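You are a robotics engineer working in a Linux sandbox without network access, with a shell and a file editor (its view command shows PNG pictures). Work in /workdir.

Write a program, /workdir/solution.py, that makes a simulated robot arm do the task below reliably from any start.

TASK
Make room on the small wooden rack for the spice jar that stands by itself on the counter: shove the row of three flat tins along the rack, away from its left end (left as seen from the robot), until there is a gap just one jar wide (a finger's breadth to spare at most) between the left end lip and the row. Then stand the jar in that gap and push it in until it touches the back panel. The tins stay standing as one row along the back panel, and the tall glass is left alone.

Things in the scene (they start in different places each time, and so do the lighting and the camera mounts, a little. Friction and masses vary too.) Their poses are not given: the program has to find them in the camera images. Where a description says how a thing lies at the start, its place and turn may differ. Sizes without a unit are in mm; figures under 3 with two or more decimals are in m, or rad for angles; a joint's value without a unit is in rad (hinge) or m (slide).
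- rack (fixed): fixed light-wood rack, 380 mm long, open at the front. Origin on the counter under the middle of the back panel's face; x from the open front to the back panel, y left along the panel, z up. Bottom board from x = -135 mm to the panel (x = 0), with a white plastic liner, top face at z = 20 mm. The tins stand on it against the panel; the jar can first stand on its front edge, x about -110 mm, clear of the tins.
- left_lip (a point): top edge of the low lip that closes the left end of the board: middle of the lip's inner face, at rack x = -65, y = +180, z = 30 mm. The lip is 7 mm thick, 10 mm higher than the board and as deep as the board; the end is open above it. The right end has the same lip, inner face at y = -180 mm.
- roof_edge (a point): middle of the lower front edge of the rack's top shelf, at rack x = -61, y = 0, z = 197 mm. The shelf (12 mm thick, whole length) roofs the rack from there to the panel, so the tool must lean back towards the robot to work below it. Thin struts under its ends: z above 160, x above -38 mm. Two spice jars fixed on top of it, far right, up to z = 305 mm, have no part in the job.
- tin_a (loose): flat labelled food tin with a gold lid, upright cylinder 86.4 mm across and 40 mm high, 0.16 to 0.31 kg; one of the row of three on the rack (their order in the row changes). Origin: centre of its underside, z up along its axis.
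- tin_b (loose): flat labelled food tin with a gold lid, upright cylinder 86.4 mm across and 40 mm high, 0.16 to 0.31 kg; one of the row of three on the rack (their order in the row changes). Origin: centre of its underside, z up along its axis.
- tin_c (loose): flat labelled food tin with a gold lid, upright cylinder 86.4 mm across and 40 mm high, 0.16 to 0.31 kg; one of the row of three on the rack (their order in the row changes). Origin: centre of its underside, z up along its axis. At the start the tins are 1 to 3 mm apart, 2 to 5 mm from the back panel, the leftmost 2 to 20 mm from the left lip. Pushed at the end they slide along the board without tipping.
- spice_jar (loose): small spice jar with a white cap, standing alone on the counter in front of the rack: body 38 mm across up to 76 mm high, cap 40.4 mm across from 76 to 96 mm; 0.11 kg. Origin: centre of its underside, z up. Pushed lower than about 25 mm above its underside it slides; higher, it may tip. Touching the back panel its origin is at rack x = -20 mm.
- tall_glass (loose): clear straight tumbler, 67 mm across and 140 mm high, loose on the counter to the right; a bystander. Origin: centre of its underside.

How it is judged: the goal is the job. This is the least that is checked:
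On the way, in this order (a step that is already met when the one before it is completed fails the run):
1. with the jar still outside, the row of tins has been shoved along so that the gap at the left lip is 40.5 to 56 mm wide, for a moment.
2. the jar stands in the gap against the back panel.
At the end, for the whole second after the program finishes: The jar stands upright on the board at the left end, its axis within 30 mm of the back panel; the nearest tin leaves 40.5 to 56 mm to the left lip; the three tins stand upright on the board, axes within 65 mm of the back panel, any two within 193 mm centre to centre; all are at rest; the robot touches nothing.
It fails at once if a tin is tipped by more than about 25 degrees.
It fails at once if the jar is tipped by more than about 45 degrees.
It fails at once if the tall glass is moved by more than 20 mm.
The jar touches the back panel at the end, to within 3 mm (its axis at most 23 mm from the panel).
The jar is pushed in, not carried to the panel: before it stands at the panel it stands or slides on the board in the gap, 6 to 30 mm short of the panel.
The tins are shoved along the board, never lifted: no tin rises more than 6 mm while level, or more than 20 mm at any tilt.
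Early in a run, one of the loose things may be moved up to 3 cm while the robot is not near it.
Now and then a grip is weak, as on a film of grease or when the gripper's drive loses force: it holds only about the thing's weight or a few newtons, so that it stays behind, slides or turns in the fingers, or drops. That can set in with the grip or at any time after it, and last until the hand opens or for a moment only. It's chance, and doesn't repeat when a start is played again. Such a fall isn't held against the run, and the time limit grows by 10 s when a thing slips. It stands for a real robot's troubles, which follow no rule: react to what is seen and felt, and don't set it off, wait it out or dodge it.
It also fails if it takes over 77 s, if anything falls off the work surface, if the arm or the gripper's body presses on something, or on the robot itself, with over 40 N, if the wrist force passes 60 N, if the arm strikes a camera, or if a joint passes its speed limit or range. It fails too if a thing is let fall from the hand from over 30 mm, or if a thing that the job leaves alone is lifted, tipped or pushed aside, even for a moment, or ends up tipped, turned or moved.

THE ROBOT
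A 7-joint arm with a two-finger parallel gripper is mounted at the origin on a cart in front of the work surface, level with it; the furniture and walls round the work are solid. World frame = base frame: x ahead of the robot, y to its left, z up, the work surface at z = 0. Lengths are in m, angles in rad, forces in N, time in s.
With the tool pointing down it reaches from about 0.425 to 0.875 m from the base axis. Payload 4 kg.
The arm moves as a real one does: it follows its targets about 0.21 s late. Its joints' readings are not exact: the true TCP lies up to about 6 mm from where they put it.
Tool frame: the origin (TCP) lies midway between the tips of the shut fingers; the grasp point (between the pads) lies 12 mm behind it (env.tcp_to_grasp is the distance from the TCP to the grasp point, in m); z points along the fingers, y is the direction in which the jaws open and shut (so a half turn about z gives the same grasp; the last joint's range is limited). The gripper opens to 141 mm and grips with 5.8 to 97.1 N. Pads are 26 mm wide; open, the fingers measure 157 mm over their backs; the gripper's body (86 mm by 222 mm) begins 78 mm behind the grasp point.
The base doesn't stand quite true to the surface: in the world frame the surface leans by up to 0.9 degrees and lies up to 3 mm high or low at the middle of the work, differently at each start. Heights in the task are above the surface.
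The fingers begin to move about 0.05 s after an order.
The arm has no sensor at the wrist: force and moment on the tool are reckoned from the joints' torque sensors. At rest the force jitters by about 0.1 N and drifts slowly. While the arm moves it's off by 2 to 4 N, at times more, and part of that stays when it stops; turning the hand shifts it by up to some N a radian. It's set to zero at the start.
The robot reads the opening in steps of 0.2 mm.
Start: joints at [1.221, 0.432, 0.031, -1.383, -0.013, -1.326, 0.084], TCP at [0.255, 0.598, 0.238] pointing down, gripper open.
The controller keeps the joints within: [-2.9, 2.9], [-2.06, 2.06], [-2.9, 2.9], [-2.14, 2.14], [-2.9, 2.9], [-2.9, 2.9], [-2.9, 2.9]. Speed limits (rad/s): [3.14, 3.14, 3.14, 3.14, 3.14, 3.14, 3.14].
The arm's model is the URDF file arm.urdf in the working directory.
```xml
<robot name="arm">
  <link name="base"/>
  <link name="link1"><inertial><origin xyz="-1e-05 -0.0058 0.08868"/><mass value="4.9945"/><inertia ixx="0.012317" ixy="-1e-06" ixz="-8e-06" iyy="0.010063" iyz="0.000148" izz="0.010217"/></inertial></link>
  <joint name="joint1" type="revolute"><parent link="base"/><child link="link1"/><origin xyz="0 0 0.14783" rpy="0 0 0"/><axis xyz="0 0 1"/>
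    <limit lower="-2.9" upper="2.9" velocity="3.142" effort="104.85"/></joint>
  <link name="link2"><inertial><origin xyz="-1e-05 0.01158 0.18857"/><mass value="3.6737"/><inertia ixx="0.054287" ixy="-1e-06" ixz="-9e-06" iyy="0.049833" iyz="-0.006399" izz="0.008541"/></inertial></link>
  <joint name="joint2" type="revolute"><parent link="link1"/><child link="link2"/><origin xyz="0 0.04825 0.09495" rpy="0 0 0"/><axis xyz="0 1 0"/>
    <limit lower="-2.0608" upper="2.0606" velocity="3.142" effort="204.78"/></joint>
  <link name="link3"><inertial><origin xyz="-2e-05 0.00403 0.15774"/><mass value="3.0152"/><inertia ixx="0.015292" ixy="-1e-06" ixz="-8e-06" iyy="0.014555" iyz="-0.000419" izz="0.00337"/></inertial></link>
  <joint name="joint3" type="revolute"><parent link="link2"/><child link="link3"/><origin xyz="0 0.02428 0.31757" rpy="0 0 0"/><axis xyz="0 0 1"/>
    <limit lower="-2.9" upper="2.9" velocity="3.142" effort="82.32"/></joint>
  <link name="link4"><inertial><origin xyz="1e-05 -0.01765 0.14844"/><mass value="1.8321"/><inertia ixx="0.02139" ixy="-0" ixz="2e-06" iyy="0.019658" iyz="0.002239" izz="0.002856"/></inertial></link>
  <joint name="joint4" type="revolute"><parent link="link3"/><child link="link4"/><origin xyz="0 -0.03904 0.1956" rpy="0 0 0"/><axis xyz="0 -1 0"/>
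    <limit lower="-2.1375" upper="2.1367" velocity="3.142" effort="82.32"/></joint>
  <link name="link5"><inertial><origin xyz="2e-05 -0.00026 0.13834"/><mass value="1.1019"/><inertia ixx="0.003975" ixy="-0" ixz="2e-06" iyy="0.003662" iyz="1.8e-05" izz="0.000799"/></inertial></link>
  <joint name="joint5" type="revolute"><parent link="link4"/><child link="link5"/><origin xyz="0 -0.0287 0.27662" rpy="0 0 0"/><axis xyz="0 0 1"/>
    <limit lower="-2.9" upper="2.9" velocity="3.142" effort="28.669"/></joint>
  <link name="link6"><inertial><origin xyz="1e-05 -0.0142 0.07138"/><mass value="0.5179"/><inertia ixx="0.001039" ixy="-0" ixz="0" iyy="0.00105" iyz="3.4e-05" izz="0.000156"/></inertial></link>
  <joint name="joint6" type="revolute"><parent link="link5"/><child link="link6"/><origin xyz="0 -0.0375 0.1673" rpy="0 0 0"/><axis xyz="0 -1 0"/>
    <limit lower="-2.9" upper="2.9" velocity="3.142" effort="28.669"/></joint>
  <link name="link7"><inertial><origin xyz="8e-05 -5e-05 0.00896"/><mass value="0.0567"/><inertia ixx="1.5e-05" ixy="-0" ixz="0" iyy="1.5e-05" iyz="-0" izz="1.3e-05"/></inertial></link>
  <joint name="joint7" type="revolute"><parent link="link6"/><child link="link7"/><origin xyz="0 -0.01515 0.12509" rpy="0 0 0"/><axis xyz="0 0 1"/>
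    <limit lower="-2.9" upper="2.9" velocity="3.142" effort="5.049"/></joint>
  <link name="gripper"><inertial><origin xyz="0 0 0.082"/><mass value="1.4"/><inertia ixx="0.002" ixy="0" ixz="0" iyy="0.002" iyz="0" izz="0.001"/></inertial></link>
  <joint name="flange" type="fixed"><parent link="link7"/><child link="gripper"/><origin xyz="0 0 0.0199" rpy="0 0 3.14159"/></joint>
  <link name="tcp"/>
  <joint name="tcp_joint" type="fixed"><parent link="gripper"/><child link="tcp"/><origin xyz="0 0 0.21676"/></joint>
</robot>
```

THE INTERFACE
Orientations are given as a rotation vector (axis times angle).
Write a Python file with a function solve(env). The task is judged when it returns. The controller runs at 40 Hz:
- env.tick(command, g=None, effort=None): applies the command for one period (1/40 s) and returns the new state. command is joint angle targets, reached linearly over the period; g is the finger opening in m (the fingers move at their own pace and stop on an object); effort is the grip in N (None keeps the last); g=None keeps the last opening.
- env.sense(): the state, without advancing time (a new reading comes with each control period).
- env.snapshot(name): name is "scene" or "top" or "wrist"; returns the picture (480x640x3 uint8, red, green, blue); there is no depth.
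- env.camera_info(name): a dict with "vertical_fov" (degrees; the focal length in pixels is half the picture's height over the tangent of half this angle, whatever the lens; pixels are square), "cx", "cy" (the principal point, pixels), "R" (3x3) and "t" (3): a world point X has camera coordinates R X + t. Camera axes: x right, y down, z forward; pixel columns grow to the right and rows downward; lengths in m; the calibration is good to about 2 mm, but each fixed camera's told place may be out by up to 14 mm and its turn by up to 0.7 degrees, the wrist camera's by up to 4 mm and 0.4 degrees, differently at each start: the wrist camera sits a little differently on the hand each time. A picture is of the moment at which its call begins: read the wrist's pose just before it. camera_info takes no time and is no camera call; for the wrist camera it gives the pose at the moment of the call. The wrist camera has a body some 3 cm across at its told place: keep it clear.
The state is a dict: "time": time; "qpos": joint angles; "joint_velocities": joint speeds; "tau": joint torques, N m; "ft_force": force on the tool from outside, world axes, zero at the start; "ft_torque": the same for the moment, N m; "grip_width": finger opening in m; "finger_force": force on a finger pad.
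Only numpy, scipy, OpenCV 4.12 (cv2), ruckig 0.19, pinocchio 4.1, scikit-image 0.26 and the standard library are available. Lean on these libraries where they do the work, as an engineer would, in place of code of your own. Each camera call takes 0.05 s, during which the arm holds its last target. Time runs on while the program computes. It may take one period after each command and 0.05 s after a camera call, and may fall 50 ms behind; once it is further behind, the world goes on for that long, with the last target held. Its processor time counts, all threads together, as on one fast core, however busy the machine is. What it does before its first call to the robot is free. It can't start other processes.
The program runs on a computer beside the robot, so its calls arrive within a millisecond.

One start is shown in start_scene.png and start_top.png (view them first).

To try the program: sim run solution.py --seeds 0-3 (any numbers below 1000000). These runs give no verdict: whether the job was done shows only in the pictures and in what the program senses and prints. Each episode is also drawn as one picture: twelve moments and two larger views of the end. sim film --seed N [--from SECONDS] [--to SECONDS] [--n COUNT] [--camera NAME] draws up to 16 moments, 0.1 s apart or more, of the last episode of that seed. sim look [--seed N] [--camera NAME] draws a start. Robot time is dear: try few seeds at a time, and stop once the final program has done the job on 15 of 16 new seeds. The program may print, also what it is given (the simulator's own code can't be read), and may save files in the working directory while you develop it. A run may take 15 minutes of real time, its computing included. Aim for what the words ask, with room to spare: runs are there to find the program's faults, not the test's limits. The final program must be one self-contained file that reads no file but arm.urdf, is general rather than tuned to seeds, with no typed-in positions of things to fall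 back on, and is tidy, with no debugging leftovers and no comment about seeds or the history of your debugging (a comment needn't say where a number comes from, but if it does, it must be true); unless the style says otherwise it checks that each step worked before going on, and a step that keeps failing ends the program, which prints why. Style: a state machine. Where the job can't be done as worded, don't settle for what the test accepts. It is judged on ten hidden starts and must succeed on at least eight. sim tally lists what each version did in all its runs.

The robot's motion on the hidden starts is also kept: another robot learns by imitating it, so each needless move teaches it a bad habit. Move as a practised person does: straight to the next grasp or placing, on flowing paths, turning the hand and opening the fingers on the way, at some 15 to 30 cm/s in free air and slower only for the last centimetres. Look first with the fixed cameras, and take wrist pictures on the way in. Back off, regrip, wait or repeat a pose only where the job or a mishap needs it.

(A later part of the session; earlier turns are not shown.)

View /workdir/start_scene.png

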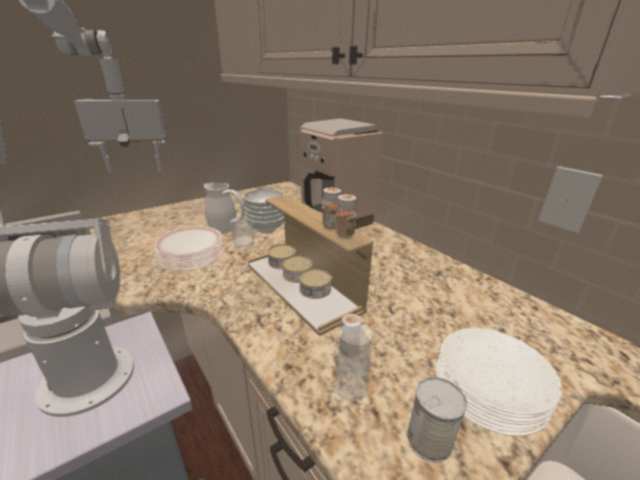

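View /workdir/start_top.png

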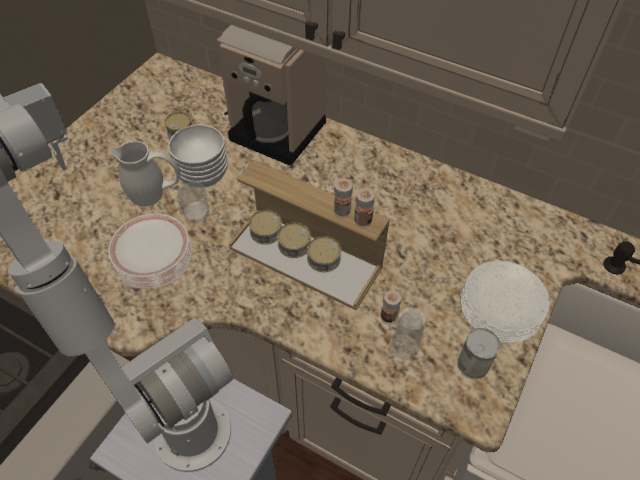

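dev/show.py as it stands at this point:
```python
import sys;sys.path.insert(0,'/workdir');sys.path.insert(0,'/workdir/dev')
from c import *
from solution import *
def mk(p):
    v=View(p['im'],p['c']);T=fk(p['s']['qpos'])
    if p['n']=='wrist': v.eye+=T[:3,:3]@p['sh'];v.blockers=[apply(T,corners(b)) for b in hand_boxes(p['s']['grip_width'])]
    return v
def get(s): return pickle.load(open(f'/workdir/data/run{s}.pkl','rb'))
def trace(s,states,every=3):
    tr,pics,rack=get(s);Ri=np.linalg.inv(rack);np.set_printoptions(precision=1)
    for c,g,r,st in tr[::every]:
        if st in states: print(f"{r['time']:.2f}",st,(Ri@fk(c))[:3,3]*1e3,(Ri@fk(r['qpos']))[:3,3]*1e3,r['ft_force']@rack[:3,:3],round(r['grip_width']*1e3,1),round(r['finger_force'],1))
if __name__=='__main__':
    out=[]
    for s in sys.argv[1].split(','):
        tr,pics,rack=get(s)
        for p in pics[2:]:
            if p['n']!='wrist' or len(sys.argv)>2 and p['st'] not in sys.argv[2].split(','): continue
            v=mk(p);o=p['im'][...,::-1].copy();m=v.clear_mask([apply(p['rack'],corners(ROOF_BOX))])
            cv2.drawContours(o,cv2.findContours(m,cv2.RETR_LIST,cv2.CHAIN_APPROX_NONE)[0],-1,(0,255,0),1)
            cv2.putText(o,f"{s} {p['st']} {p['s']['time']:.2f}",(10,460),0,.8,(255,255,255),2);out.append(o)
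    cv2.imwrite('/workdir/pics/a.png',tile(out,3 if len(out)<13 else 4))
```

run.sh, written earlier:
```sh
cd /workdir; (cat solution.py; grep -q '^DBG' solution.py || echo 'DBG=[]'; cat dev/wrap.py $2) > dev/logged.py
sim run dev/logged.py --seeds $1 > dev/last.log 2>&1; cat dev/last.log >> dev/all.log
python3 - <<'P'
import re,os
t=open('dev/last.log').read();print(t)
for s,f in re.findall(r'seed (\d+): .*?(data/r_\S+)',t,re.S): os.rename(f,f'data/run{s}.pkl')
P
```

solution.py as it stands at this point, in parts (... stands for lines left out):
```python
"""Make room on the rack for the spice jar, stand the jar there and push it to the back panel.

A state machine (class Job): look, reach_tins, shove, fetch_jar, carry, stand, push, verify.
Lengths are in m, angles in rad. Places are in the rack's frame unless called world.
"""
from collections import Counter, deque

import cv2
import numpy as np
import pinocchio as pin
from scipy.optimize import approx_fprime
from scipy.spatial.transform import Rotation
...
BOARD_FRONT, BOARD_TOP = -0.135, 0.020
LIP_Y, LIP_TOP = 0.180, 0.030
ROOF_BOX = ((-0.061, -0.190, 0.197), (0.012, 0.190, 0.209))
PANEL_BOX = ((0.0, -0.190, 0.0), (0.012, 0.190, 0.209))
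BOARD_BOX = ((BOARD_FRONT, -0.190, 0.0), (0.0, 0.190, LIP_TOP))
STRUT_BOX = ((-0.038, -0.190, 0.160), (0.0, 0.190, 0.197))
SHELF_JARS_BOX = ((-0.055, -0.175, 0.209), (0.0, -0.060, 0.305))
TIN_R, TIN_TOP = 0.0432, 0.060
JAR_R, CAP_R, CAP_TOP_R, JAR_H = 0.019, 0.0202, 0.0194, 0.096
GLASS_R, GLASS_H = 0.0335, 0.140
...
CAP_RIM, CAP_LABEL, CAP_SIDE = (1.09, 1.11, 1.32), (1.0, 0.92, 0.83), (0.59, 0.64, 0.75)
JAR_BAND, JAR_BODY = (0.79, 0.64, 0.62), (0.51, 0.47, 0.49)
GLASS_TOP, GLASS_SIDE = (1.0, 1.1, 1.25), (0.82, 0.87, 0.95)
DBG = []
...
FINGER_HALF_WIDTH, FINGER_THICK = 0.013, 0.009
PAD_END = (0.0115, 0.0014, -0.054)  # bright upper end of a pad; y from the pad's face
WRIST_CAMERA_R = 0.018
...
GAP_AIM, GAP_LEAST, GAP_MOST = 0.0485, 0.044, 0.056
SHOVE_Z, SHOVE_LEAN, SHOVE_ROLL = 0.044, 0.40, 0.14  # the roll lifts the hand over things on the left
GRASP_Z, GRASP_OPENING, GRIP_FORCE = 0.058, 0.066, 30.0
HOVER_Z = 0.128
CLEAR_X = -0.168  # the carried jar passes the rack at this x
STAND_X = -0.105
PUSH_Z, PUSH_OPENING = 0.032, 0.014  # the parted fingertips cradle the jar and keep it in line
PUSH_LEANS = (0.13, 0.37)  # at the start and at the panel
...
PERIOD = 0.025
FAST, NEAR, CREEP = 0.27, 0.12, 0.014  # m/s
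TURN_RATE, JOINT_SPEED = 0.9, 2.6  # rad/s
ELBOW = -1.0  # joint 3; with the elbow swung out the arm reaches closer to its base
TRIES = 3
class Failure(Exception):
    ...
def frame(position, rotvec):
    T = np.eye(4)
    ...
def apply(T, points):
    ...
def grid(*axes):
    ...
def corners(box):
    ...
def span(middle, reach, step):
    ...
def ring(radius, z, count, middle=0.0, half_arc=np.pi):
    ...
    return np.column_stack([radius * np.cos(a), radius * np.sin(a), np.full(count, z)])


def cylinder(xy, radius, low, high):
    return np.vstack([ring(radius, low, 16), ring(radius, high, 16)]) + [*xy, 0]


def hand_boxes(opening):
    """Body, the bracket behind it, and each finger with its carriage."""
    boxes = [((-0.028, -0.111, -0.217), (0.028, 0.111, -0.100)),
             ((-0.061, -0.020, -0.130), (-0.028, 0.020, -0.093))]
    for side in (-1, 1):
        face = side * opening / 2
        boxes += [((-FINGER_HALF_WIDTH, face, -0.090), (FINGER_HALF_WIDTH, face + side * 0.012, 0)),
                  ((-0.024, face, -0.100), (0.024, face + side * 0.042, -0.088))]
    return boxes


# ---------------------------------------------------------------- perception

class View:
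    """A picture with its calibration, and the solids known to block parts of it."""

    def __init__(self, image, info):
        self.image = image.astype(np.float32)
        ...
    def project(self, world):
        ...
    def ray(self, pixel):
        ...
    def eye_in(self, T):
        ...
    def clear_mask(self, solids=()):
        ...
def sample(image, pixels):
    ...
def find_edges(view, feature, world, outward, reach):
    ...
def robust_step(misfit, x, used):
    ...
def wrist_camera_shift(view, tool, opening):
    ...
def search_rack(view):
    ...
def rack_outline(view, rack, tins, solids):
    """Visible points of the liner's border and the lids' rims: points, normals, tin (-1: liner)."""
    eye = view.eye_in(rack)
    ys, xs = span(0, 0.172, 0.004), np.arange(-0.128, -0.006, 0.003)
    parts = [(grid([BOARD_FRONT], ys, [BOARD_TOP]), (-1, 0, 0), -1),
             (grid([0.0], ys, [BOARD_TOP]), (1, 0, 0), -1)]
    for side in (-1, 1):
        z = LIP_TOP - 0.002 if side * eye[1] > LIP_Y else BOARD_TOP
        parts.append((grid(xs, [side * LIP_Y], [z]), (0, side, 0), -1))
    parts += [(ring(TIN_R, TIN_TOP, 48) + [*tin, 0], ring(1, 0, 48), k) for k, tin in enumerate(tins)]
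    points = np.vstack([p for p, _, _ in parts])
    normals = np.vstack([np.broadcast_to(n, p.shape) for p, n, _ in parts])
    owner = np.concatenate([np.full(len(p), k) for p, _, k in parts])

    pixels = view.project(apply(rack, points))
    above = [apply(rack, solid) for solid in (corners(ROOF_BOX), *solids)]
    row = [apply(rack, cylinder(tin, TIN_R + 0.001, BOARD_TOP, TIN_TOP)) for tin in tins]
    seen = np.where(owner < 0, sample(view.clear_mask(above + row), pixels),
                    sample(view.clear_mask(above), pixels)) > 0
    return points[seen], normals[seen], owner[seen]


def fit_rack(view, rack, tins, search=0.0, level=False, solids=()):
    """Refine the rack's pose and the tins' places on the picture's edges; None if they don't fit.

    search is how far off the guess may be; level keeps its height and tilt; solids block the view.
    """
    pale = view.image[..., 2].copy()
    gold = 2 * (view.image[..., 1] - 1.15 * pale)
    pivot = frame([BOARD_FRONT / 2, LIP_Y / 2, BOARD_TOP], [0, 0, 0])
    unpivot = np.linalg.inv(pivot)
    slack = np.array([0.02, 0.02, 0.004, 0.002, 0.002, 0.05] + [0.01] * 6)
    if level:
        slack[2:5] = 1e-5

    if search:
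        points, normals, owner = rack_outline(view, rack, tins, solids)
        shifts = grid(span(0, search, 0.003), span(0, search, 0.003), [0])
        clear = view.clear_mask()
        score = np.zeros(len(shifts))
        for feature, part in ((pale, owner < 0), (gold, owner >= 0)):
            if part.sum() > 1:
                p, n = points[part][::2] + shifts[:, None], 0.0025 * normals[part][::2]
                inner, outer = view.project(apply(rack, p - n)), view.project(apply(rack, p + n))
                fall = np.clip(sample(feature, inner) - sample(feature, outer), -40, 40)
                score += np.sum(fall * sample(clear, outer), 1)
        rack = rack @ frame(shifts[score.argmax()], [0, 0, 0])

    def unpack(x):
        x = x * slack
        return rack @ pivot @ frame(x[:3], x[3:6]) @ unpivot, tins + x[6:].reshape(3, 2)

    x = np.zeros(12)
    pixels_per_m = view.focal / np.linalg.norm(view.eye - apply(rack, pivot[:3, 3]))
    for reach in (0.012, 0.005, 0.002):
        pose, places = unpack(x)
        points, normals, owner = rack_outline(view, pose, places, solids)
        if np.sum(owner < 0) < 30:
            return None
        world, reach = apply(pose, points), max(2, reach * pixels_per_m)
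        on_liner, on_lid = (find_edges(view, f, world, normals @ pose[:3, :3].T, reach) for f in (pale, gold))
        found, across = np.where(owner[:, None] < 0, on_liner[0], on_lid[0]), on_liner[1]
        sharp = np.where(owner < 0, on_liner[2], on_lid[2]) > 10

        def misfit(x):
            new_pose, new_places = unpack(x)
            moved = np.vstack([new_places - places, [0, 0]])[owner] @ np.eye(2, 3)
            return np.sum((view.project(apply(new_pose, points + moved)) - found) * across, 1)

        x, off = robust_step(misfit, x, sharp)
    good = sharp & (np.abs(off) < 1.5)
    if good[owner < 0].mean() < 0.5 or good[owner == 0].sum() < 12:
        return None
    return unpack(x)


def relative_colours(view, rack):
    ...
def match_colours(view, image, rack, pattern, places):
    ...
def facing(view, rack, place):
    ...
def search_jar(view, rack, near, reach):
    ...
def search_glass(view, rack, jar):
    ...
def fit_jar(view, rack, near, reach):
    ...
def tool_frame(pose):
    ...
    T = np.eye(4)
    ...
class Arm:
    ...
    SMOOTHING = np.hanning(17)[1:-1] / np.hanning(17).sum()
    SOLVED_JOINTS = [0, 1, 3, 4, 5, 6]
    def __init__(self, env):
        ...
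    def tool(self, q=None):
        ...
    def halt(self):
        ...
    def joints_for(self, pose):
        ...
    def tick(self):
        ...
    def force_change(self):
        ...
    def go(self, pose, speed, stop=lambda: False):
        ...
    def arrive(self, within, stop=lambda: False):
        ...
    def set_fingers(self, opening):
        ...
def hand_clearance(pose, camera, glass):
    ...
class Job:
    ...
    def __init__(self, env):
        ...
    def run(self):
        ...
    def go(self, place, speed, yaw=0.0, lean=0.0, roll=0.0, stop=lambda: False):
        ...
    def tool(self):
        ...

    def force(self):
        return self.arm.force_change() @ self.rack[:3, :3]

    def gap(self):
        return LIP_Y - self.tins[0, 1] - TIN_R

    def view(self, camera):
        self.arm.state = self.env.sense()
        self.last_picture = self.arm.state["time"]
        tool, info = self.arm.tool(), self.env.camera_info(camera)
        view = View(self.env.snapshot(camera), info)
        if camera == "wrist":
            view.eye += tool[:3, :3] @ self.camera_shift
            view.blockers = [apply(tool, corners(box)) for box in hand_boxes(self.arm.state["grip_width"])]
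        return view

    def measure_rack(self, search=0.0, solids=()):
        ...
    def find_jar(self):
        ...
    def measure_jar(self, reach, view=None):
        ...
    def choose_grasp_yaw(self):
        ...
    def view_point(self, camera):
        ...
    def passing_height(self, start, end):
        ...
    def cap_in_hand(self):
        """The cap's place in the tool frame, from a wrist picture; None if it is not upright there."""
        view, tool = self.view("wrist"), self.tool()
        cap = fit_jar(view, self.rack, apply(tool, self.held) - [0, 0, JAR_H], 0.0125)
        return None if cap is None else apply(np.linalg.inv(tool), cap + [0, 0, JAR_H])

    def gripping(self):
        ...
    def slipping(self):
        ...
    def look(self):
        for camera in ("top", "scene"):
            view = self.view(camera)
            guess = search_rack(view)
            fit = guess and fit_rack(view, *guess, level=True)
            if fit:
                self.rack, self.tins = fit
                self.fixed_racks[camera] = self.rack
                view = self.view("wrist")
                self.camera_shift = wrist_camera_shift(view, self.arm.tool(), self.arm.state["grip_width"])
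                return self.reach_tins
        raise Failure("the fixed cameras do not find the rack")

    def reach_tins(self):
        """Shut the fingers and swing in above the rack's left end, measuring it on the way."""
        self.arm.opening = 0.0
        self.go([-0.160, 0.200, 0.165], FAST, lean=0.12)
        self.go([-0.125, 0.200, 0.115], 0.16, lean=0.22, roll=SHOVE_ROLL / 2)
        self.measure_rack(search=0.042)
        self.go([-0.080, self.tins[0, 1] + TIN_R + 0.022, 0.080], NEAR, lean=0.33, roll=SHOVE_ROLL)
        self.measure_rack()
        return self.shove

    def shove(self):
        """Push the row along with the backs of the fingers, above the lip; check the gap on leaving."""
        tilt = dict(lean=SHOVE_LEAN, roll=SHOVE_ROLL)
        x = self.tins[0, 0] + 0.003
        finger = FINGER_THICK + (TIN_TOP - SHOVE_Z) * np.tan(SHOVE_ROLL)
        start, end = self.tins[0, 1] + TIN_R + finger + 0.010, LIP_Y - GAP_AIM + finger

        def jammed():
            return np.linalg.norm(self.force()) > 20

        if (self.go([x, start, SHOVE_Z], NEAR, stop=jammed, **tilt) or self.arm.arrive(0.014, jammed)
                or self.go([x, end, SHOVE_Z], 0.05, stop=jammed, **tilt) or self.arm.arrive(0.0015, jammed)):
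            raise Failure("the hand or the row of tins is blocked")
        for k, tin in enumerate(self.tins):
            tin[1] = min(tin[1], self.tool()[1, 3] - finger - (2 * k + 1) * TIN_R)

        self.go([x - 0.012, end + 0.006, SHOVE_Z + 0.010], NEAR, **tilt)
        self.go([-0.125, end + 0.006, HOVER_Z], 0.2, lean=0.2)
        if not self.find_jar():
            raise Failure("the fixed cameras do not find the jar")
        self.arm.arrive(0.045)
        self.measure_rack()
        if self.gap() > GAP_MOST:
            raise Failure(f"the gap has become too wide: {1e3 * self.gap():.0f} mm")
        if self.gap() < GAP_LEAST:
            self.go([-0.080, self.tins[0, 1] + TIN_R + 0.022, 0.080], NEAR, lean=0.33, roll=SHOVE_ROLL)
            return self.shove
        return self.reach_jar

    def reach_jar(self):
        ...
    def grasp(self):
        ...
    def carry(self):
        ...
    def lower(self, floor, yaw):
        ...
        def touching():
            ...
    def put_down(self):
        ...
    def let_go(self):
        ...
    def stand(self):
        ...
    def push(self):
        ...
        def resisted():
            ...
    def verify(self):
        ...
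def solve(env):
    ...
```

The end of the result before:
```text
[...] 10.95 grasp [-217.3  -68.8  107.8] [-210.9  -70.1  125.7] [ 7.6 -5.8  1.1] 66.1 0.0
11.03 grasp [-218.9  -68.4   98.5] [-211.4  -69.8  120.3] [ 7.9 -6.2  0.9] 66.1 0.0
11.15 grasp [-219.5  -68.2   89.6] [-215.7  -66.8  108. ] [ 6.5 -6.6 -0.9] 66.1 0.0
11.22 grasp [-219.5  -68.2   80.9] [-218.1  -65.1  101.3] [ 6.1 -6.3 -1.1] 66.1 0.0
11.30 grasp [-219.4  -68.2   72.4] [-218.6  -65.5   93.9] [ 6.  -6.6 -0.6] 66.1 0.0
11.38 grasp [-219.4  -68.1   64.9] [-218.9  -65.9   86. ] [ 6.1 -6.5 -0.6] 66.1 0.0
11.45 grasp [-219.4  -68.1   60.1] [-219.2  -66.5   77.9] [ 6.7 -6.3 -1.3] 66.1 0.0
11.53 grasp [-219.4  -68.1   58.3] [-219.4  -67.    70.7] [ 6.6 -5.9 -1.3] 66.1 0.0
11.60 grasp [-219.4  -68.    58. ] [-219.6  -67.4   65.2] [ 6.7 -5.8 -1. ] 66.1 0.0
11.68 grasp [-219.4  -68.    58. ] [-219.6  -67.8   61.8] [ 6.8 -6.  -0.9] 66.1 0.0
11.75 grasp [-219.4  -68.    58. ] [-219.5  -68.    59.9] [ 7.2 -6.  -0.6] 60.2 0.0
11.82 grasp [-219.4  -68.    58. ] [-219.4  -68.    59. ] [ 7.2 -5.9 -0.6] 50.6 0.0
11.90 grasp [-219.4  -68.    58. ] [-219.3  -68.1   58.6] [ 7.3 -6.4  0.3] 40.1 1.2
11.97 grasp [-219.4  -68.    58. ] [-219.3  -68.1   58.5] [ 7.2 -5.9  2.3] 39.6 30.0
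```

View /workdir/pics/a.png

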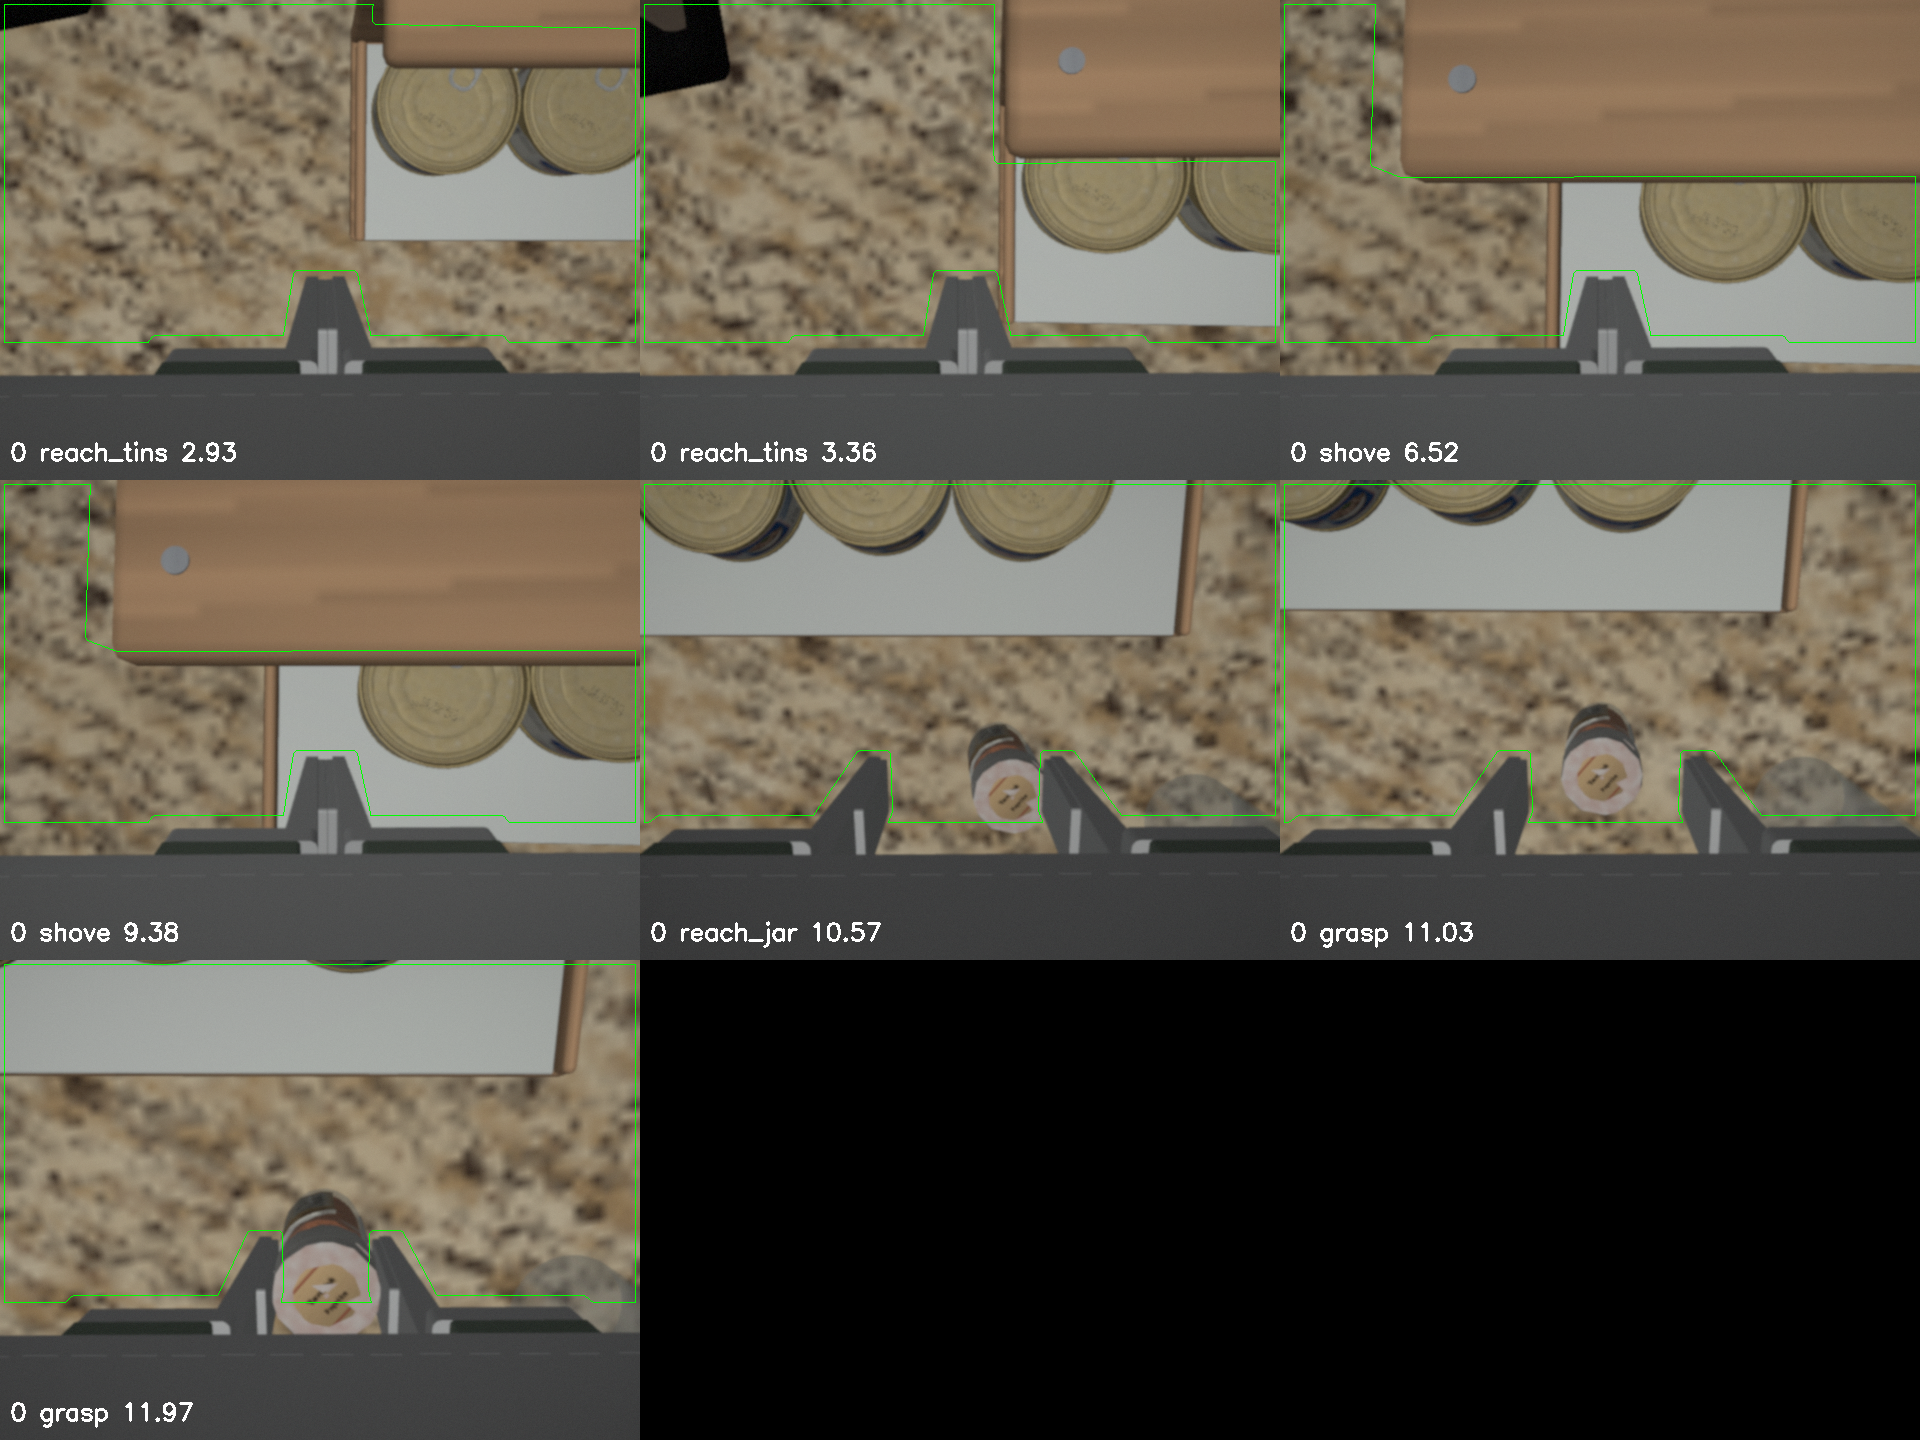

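```bash
cd /workdir; python3 - <<'E'
def sub(f,pairs):
    s=open(f).read()
    for a,b in pairs:
        assert a in s,a
        s=s.replace(a,b)
    open(f,'w').write(s)
open('dev/sub.py','w').write('''def sub(f,pairs):
    s=open(f).read()
    for a,b in pairs:
        assert a in s,a
        s=s.replace(a,b)
    open(f,'w').write(s)
''')
h=open('dev/head.py').read();a=h.index('def hand_boxes');b=h.index('# ---------------------------------------------------------------- perception')
sub('dev/head.py',[(h[a:b],'''def hand_boxes(opening, fingers=True):
    """Body, the bracket behind it, the fingers' carriages and the fingers."""
    boxes = [((-0.027, -0.111, -0.217), (0.027, 0.111, -0.108)),
             ((-0.061, -0.020, -0.130), (-0.027, 0.020, -0.093))]
    for side in (-1, 1):
        face = side * opening / 2
        boxes.append(((-0.022, face, -0.108), (0.022, face + side * 0.042, -0.090)))
        if fingers:
            boxes.append(((-FINGER_HALF_WIDTH, face, -0.090), (FINGER_HALF_WIDTH, face + side * 0.012, 0)))
    return boxes


'''),
("(grid([0.0], ys, [BOARD_TOP])","(grid([0.0], span(0, 0.176, 0.002), [BOARD_TOP])"),
("[0.01] * 6)","[0.004] * 6 + [0.001])"),
("    if level:\n","    if level:\n"),
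("tins + x[6:].reshape(3, 2)","tins + x[6:12].reshape(3, 2)"),
("x = np.zeros(12)","x = np.zeros(len(slack))"),
("@ np.eye(2, 3)\n","@ np.eye(2, 3)\n            moved += x[12] * slack[12] * normals * (owner[:, None] >= 0)\n"),
("    slack = np.array(","    # How freely each unknown moves: the rack's shift and turn, the tins' places, the lids' radius.\n    slack = np.array("),
])
sub('dev/tail.py',[
("def view(self, camera):","def view(self, camera, fingers=True):"),
('''            view.blockers = [apply(tool, corners(box)) for box in hand_boxes(self.arm.state["grip_width"])]''','''            boxes = hand_boxes(self.arm.state["grip_width"], fingers)
            view.blockers = [apply(tool, corners(box)) for box in boxes]'''),
('view, tool = self.view("wrist"), self.tool()','view, tool = self.view("wrist", fingers=False), self.tool()'),
('''        self.go([-0.160, 0.200, 0.165], FAST, lean=0.12)
        self.go([-0.125, 0.200, 0.115], 0.16, lean=0.22, roll=SHOVE_ROLL / 2)
        self.measure_rack(search=0.042)
        self.go([-0.080, self.tins[0, 1] + TIN_R + 0.022, 0.080], NEAR, lean=0.33, roll=SHOVE_ROLL)
''','''        self.go([-0.205, 0.240, 0.165], FAST)
        self.go([-0.170, 0.215, 0.122], 0.18, lean=0.09)
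        self.measure_rack(search=0.042)
        self.go([-0.112, self.tins[0, 1] + TIN_R + 0.024, 0.090], 0.15, lean=0.25, roll=SHOVE_ROLL / 2)
'''),
('''        self.go([x - 0.012, end + 0.006, SHOVE_Z + 0.010], NEAR, **tilt)
        self.go([-0.125, end + 0.006, HOVER_Z], 0.2, lean=0.2)
        if not self.find_jar():
            raise Failure("the fixed cameras do not find the jar")
        self.arm.arrive(0.045)
''','''        if not self.find_jar():
            raise Failure("the fixed cameras do not find the jar")

        self.go([x - 0.010, end + 0.012, SHOVE_Z + 0.008], NEAR, **tilt)
        self.go([-0.160, end + 0.012, HOVER_Z], 0.22, lean=0.1)
        self.arm.arrive(0.045)
'''),
("self.arm.arrive(0.0015, jammed)","self.arm.arrive(0.003, jammed)"),
("TIN_R)\n\n        if not self.find_jar","TIN_R)\n        if not self.find_jar"),
("self.tool()[1, 3] - finger -","end - finger -"),
("            self.go([-0.080, self.tins[0, 1] + TIN_R + 0.022, 0.080], NEAR, lean=0.33, roll=SHOVE_ROLL)\n",""),
])
E
cat dev/head.py dev/mid.py dev/tail.py > solution.py; cat > dev/t4.py <<'E'
from show import *
np.set_printoptions(precision=1)
for s in sys.argv[1:]:
  tr,pics,_=get(s)
  for p in pics[2:]:
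    if p['n']=='wrist' and p['st'] in('reach_tins','shove','verify'):
        r=fit_rack(mk(p),p['rack'],p['tins'],search=.042 if p is pics[2] else 0,solids=[cylinder(p['jar'][:2],.023,.02,.116)] if p['st']=='verify' else [])
        print(s,p['st'],r and (apply(r[0],[-.06,.18,0])*1e3,r[1].ravel()*1e3,np.degrees(pin.log3(r[0][:3,:3]))))
E
bash dev/run.sh 0-1; cd dev; python3 t4.py 0 1; python3 show.py 0
```

View /workdir/pics/a.png

```text
seed 0: ran (17.78 s, 0.16 s of it while the program computed)
  peaks (forces smoothed over 0.04 s; joint_speed as a share of its limit): {'wrist_N': 9.58, 'joint_speed': 0.32}
  printed:
    3.1 reach_tins gap 4.5 [-46.3 132.3 -46.8  44.6 -46.7 -44.7] rack [662.8  46.4  -2. ] 
    6.6 shove gap 49.2 [-43.8  87.6 -44.3   2.  -46.7 -84.5] rack [662.3  47.4   0.1] 0.12 0.083
    7.8 reach_jar jar [-215.5  -69.5    4.5] held None glass [-265.5 -215.5    0. ] 0.0 0.36 39
    9.2 grasp jar [-216.5  -69.3    2.7] held [ -0.   -0.  -39.5] 0.15 62 0.32 41
    10.8 carry jar [-216.5  -69.3    2.7] held [ -0.   -0.  -39.5] 0.3 39 0.26 39 0.28 40
    12.3 stand jar [-105.8  149.9   24.2] held [ -0.   -0.  -39.5] 0.33 53
    push True [-0.   0.2  0. ]
    16.4 push jar [-18.5 155.4  20. ] held [ -0.   -0.  -39.5] 
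    16.4 verify gap 49.0 [-43.8  87.8 -44.8   2.3 -46.7 -84.5] rack [662.5  47.1  -0. ] 0.75
    Stopped: the jar is not seen standing in the gap
    data/r_219030202_1860.pkl
seed 1: ran (17.87 s, 0.33 s of it while the program computed)
  peaks (forces smoothed over 0.04 s; joint_speed as a share of its limit): {'wrist_N': 9.75, 'joint_speed': 0.38}
  printed:
    3.4 reach_tins gap 13.6 [-45.8 123.2 -45.8  32.4 -48.4 -53.6] rack [582.   42.2  -7.1] 
    6.8 shove gap 50.0 [-44.   86.8 -43.8   1.6 -48.4 -84.5] rack [581.3  43.   -4.4] 0.13 0.14
    7.9 reach_jar jar [-162.5  -64.8    7.7] held None glass [-239.5 -137.5    0. ] 0.0 0.33 41
    9.3 grasp jar [-163.   -65.     6.4] held [  1.   -0.  -40.9] 0.13 62 0.26 40
    10.9 carry jar [-163.   -65.     6.4] held [  1.   -0.  -40.9] 0.26 39 0.29 39 0.26 39
    12.3 stand jar [-105.9  152.6   26.2] held [  1.   -0.  -40.9] 0.2 54
    push True [-0.   0.2  0. ]
    16.5 push jar [-19.1 155.   20. ] held [  1.   -0.  -40.9] 
    16.5 verify gap 49.8 [-44.1  87.  -44.6   1.  -48.4 -84.5] rack [581.4  42.9  -4. ] 0.61
    Stopped: the jar is not seen standing in the gap
    data/r_219027087_1862.pkl
seed 0 drawn, picture: /workdir/pics/film_24_0.png
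seed 1 drawn, picture: /workdir/pics/film_24_1.png
2 run

0 reach_tins (array([663.8,  46.8,   0.3]), array([-46.8, 133.3, -47.3,  47. , -46.7, -44.7]), array([-0. ,  0. , -9.9]))
0 reach_tins (array([662.8,  46.4,  -2. ]), array([-46.3, 132.3, -46.8,  44.6, -46.7, -44.7]), array([-0. , -0. , -9.8]))
0 shove (array([662.3,  47.4,   0.1]), array([-43.8,  87.6, -44.3,   2. , -46.7, -84.5]), array([-0. , -0. , -9.8]))
0 verify (array([662.5,  47.1,  -0. ]), array([-43.8,  87.8, -44.8,   2.3, -46.7, -84.5]), array([-0. , -0. , -9.8]))
1 reach_tins (array([582.8,  44.1,   0.4]), array([-47.6, 125.9, -49.1,  34.3, -48.4, -53.6]), array([-0. ,  0. ,  9.4]))
1 reach_tins (array([582. ,  42.2,  -7.1]), array([-45.8, 123.2, -45.8,  32.4, -48.4, -53.6]), array([-0. ,  0. ,  9.4]))
1 shove (array([581.3,  43. ,  -4.4]), array([-44. ,  86.8, -43.8,   1.6, -48.4, -84.5]), array([-0. ,  0. ,  9.2]))
1 verify (array([581.4,  42.9,  -4. ]), array([-44.1,  87. , -44.6,   1. , -48.4, -84.5]), array([-0. ,  0. ,  9.3]))
```

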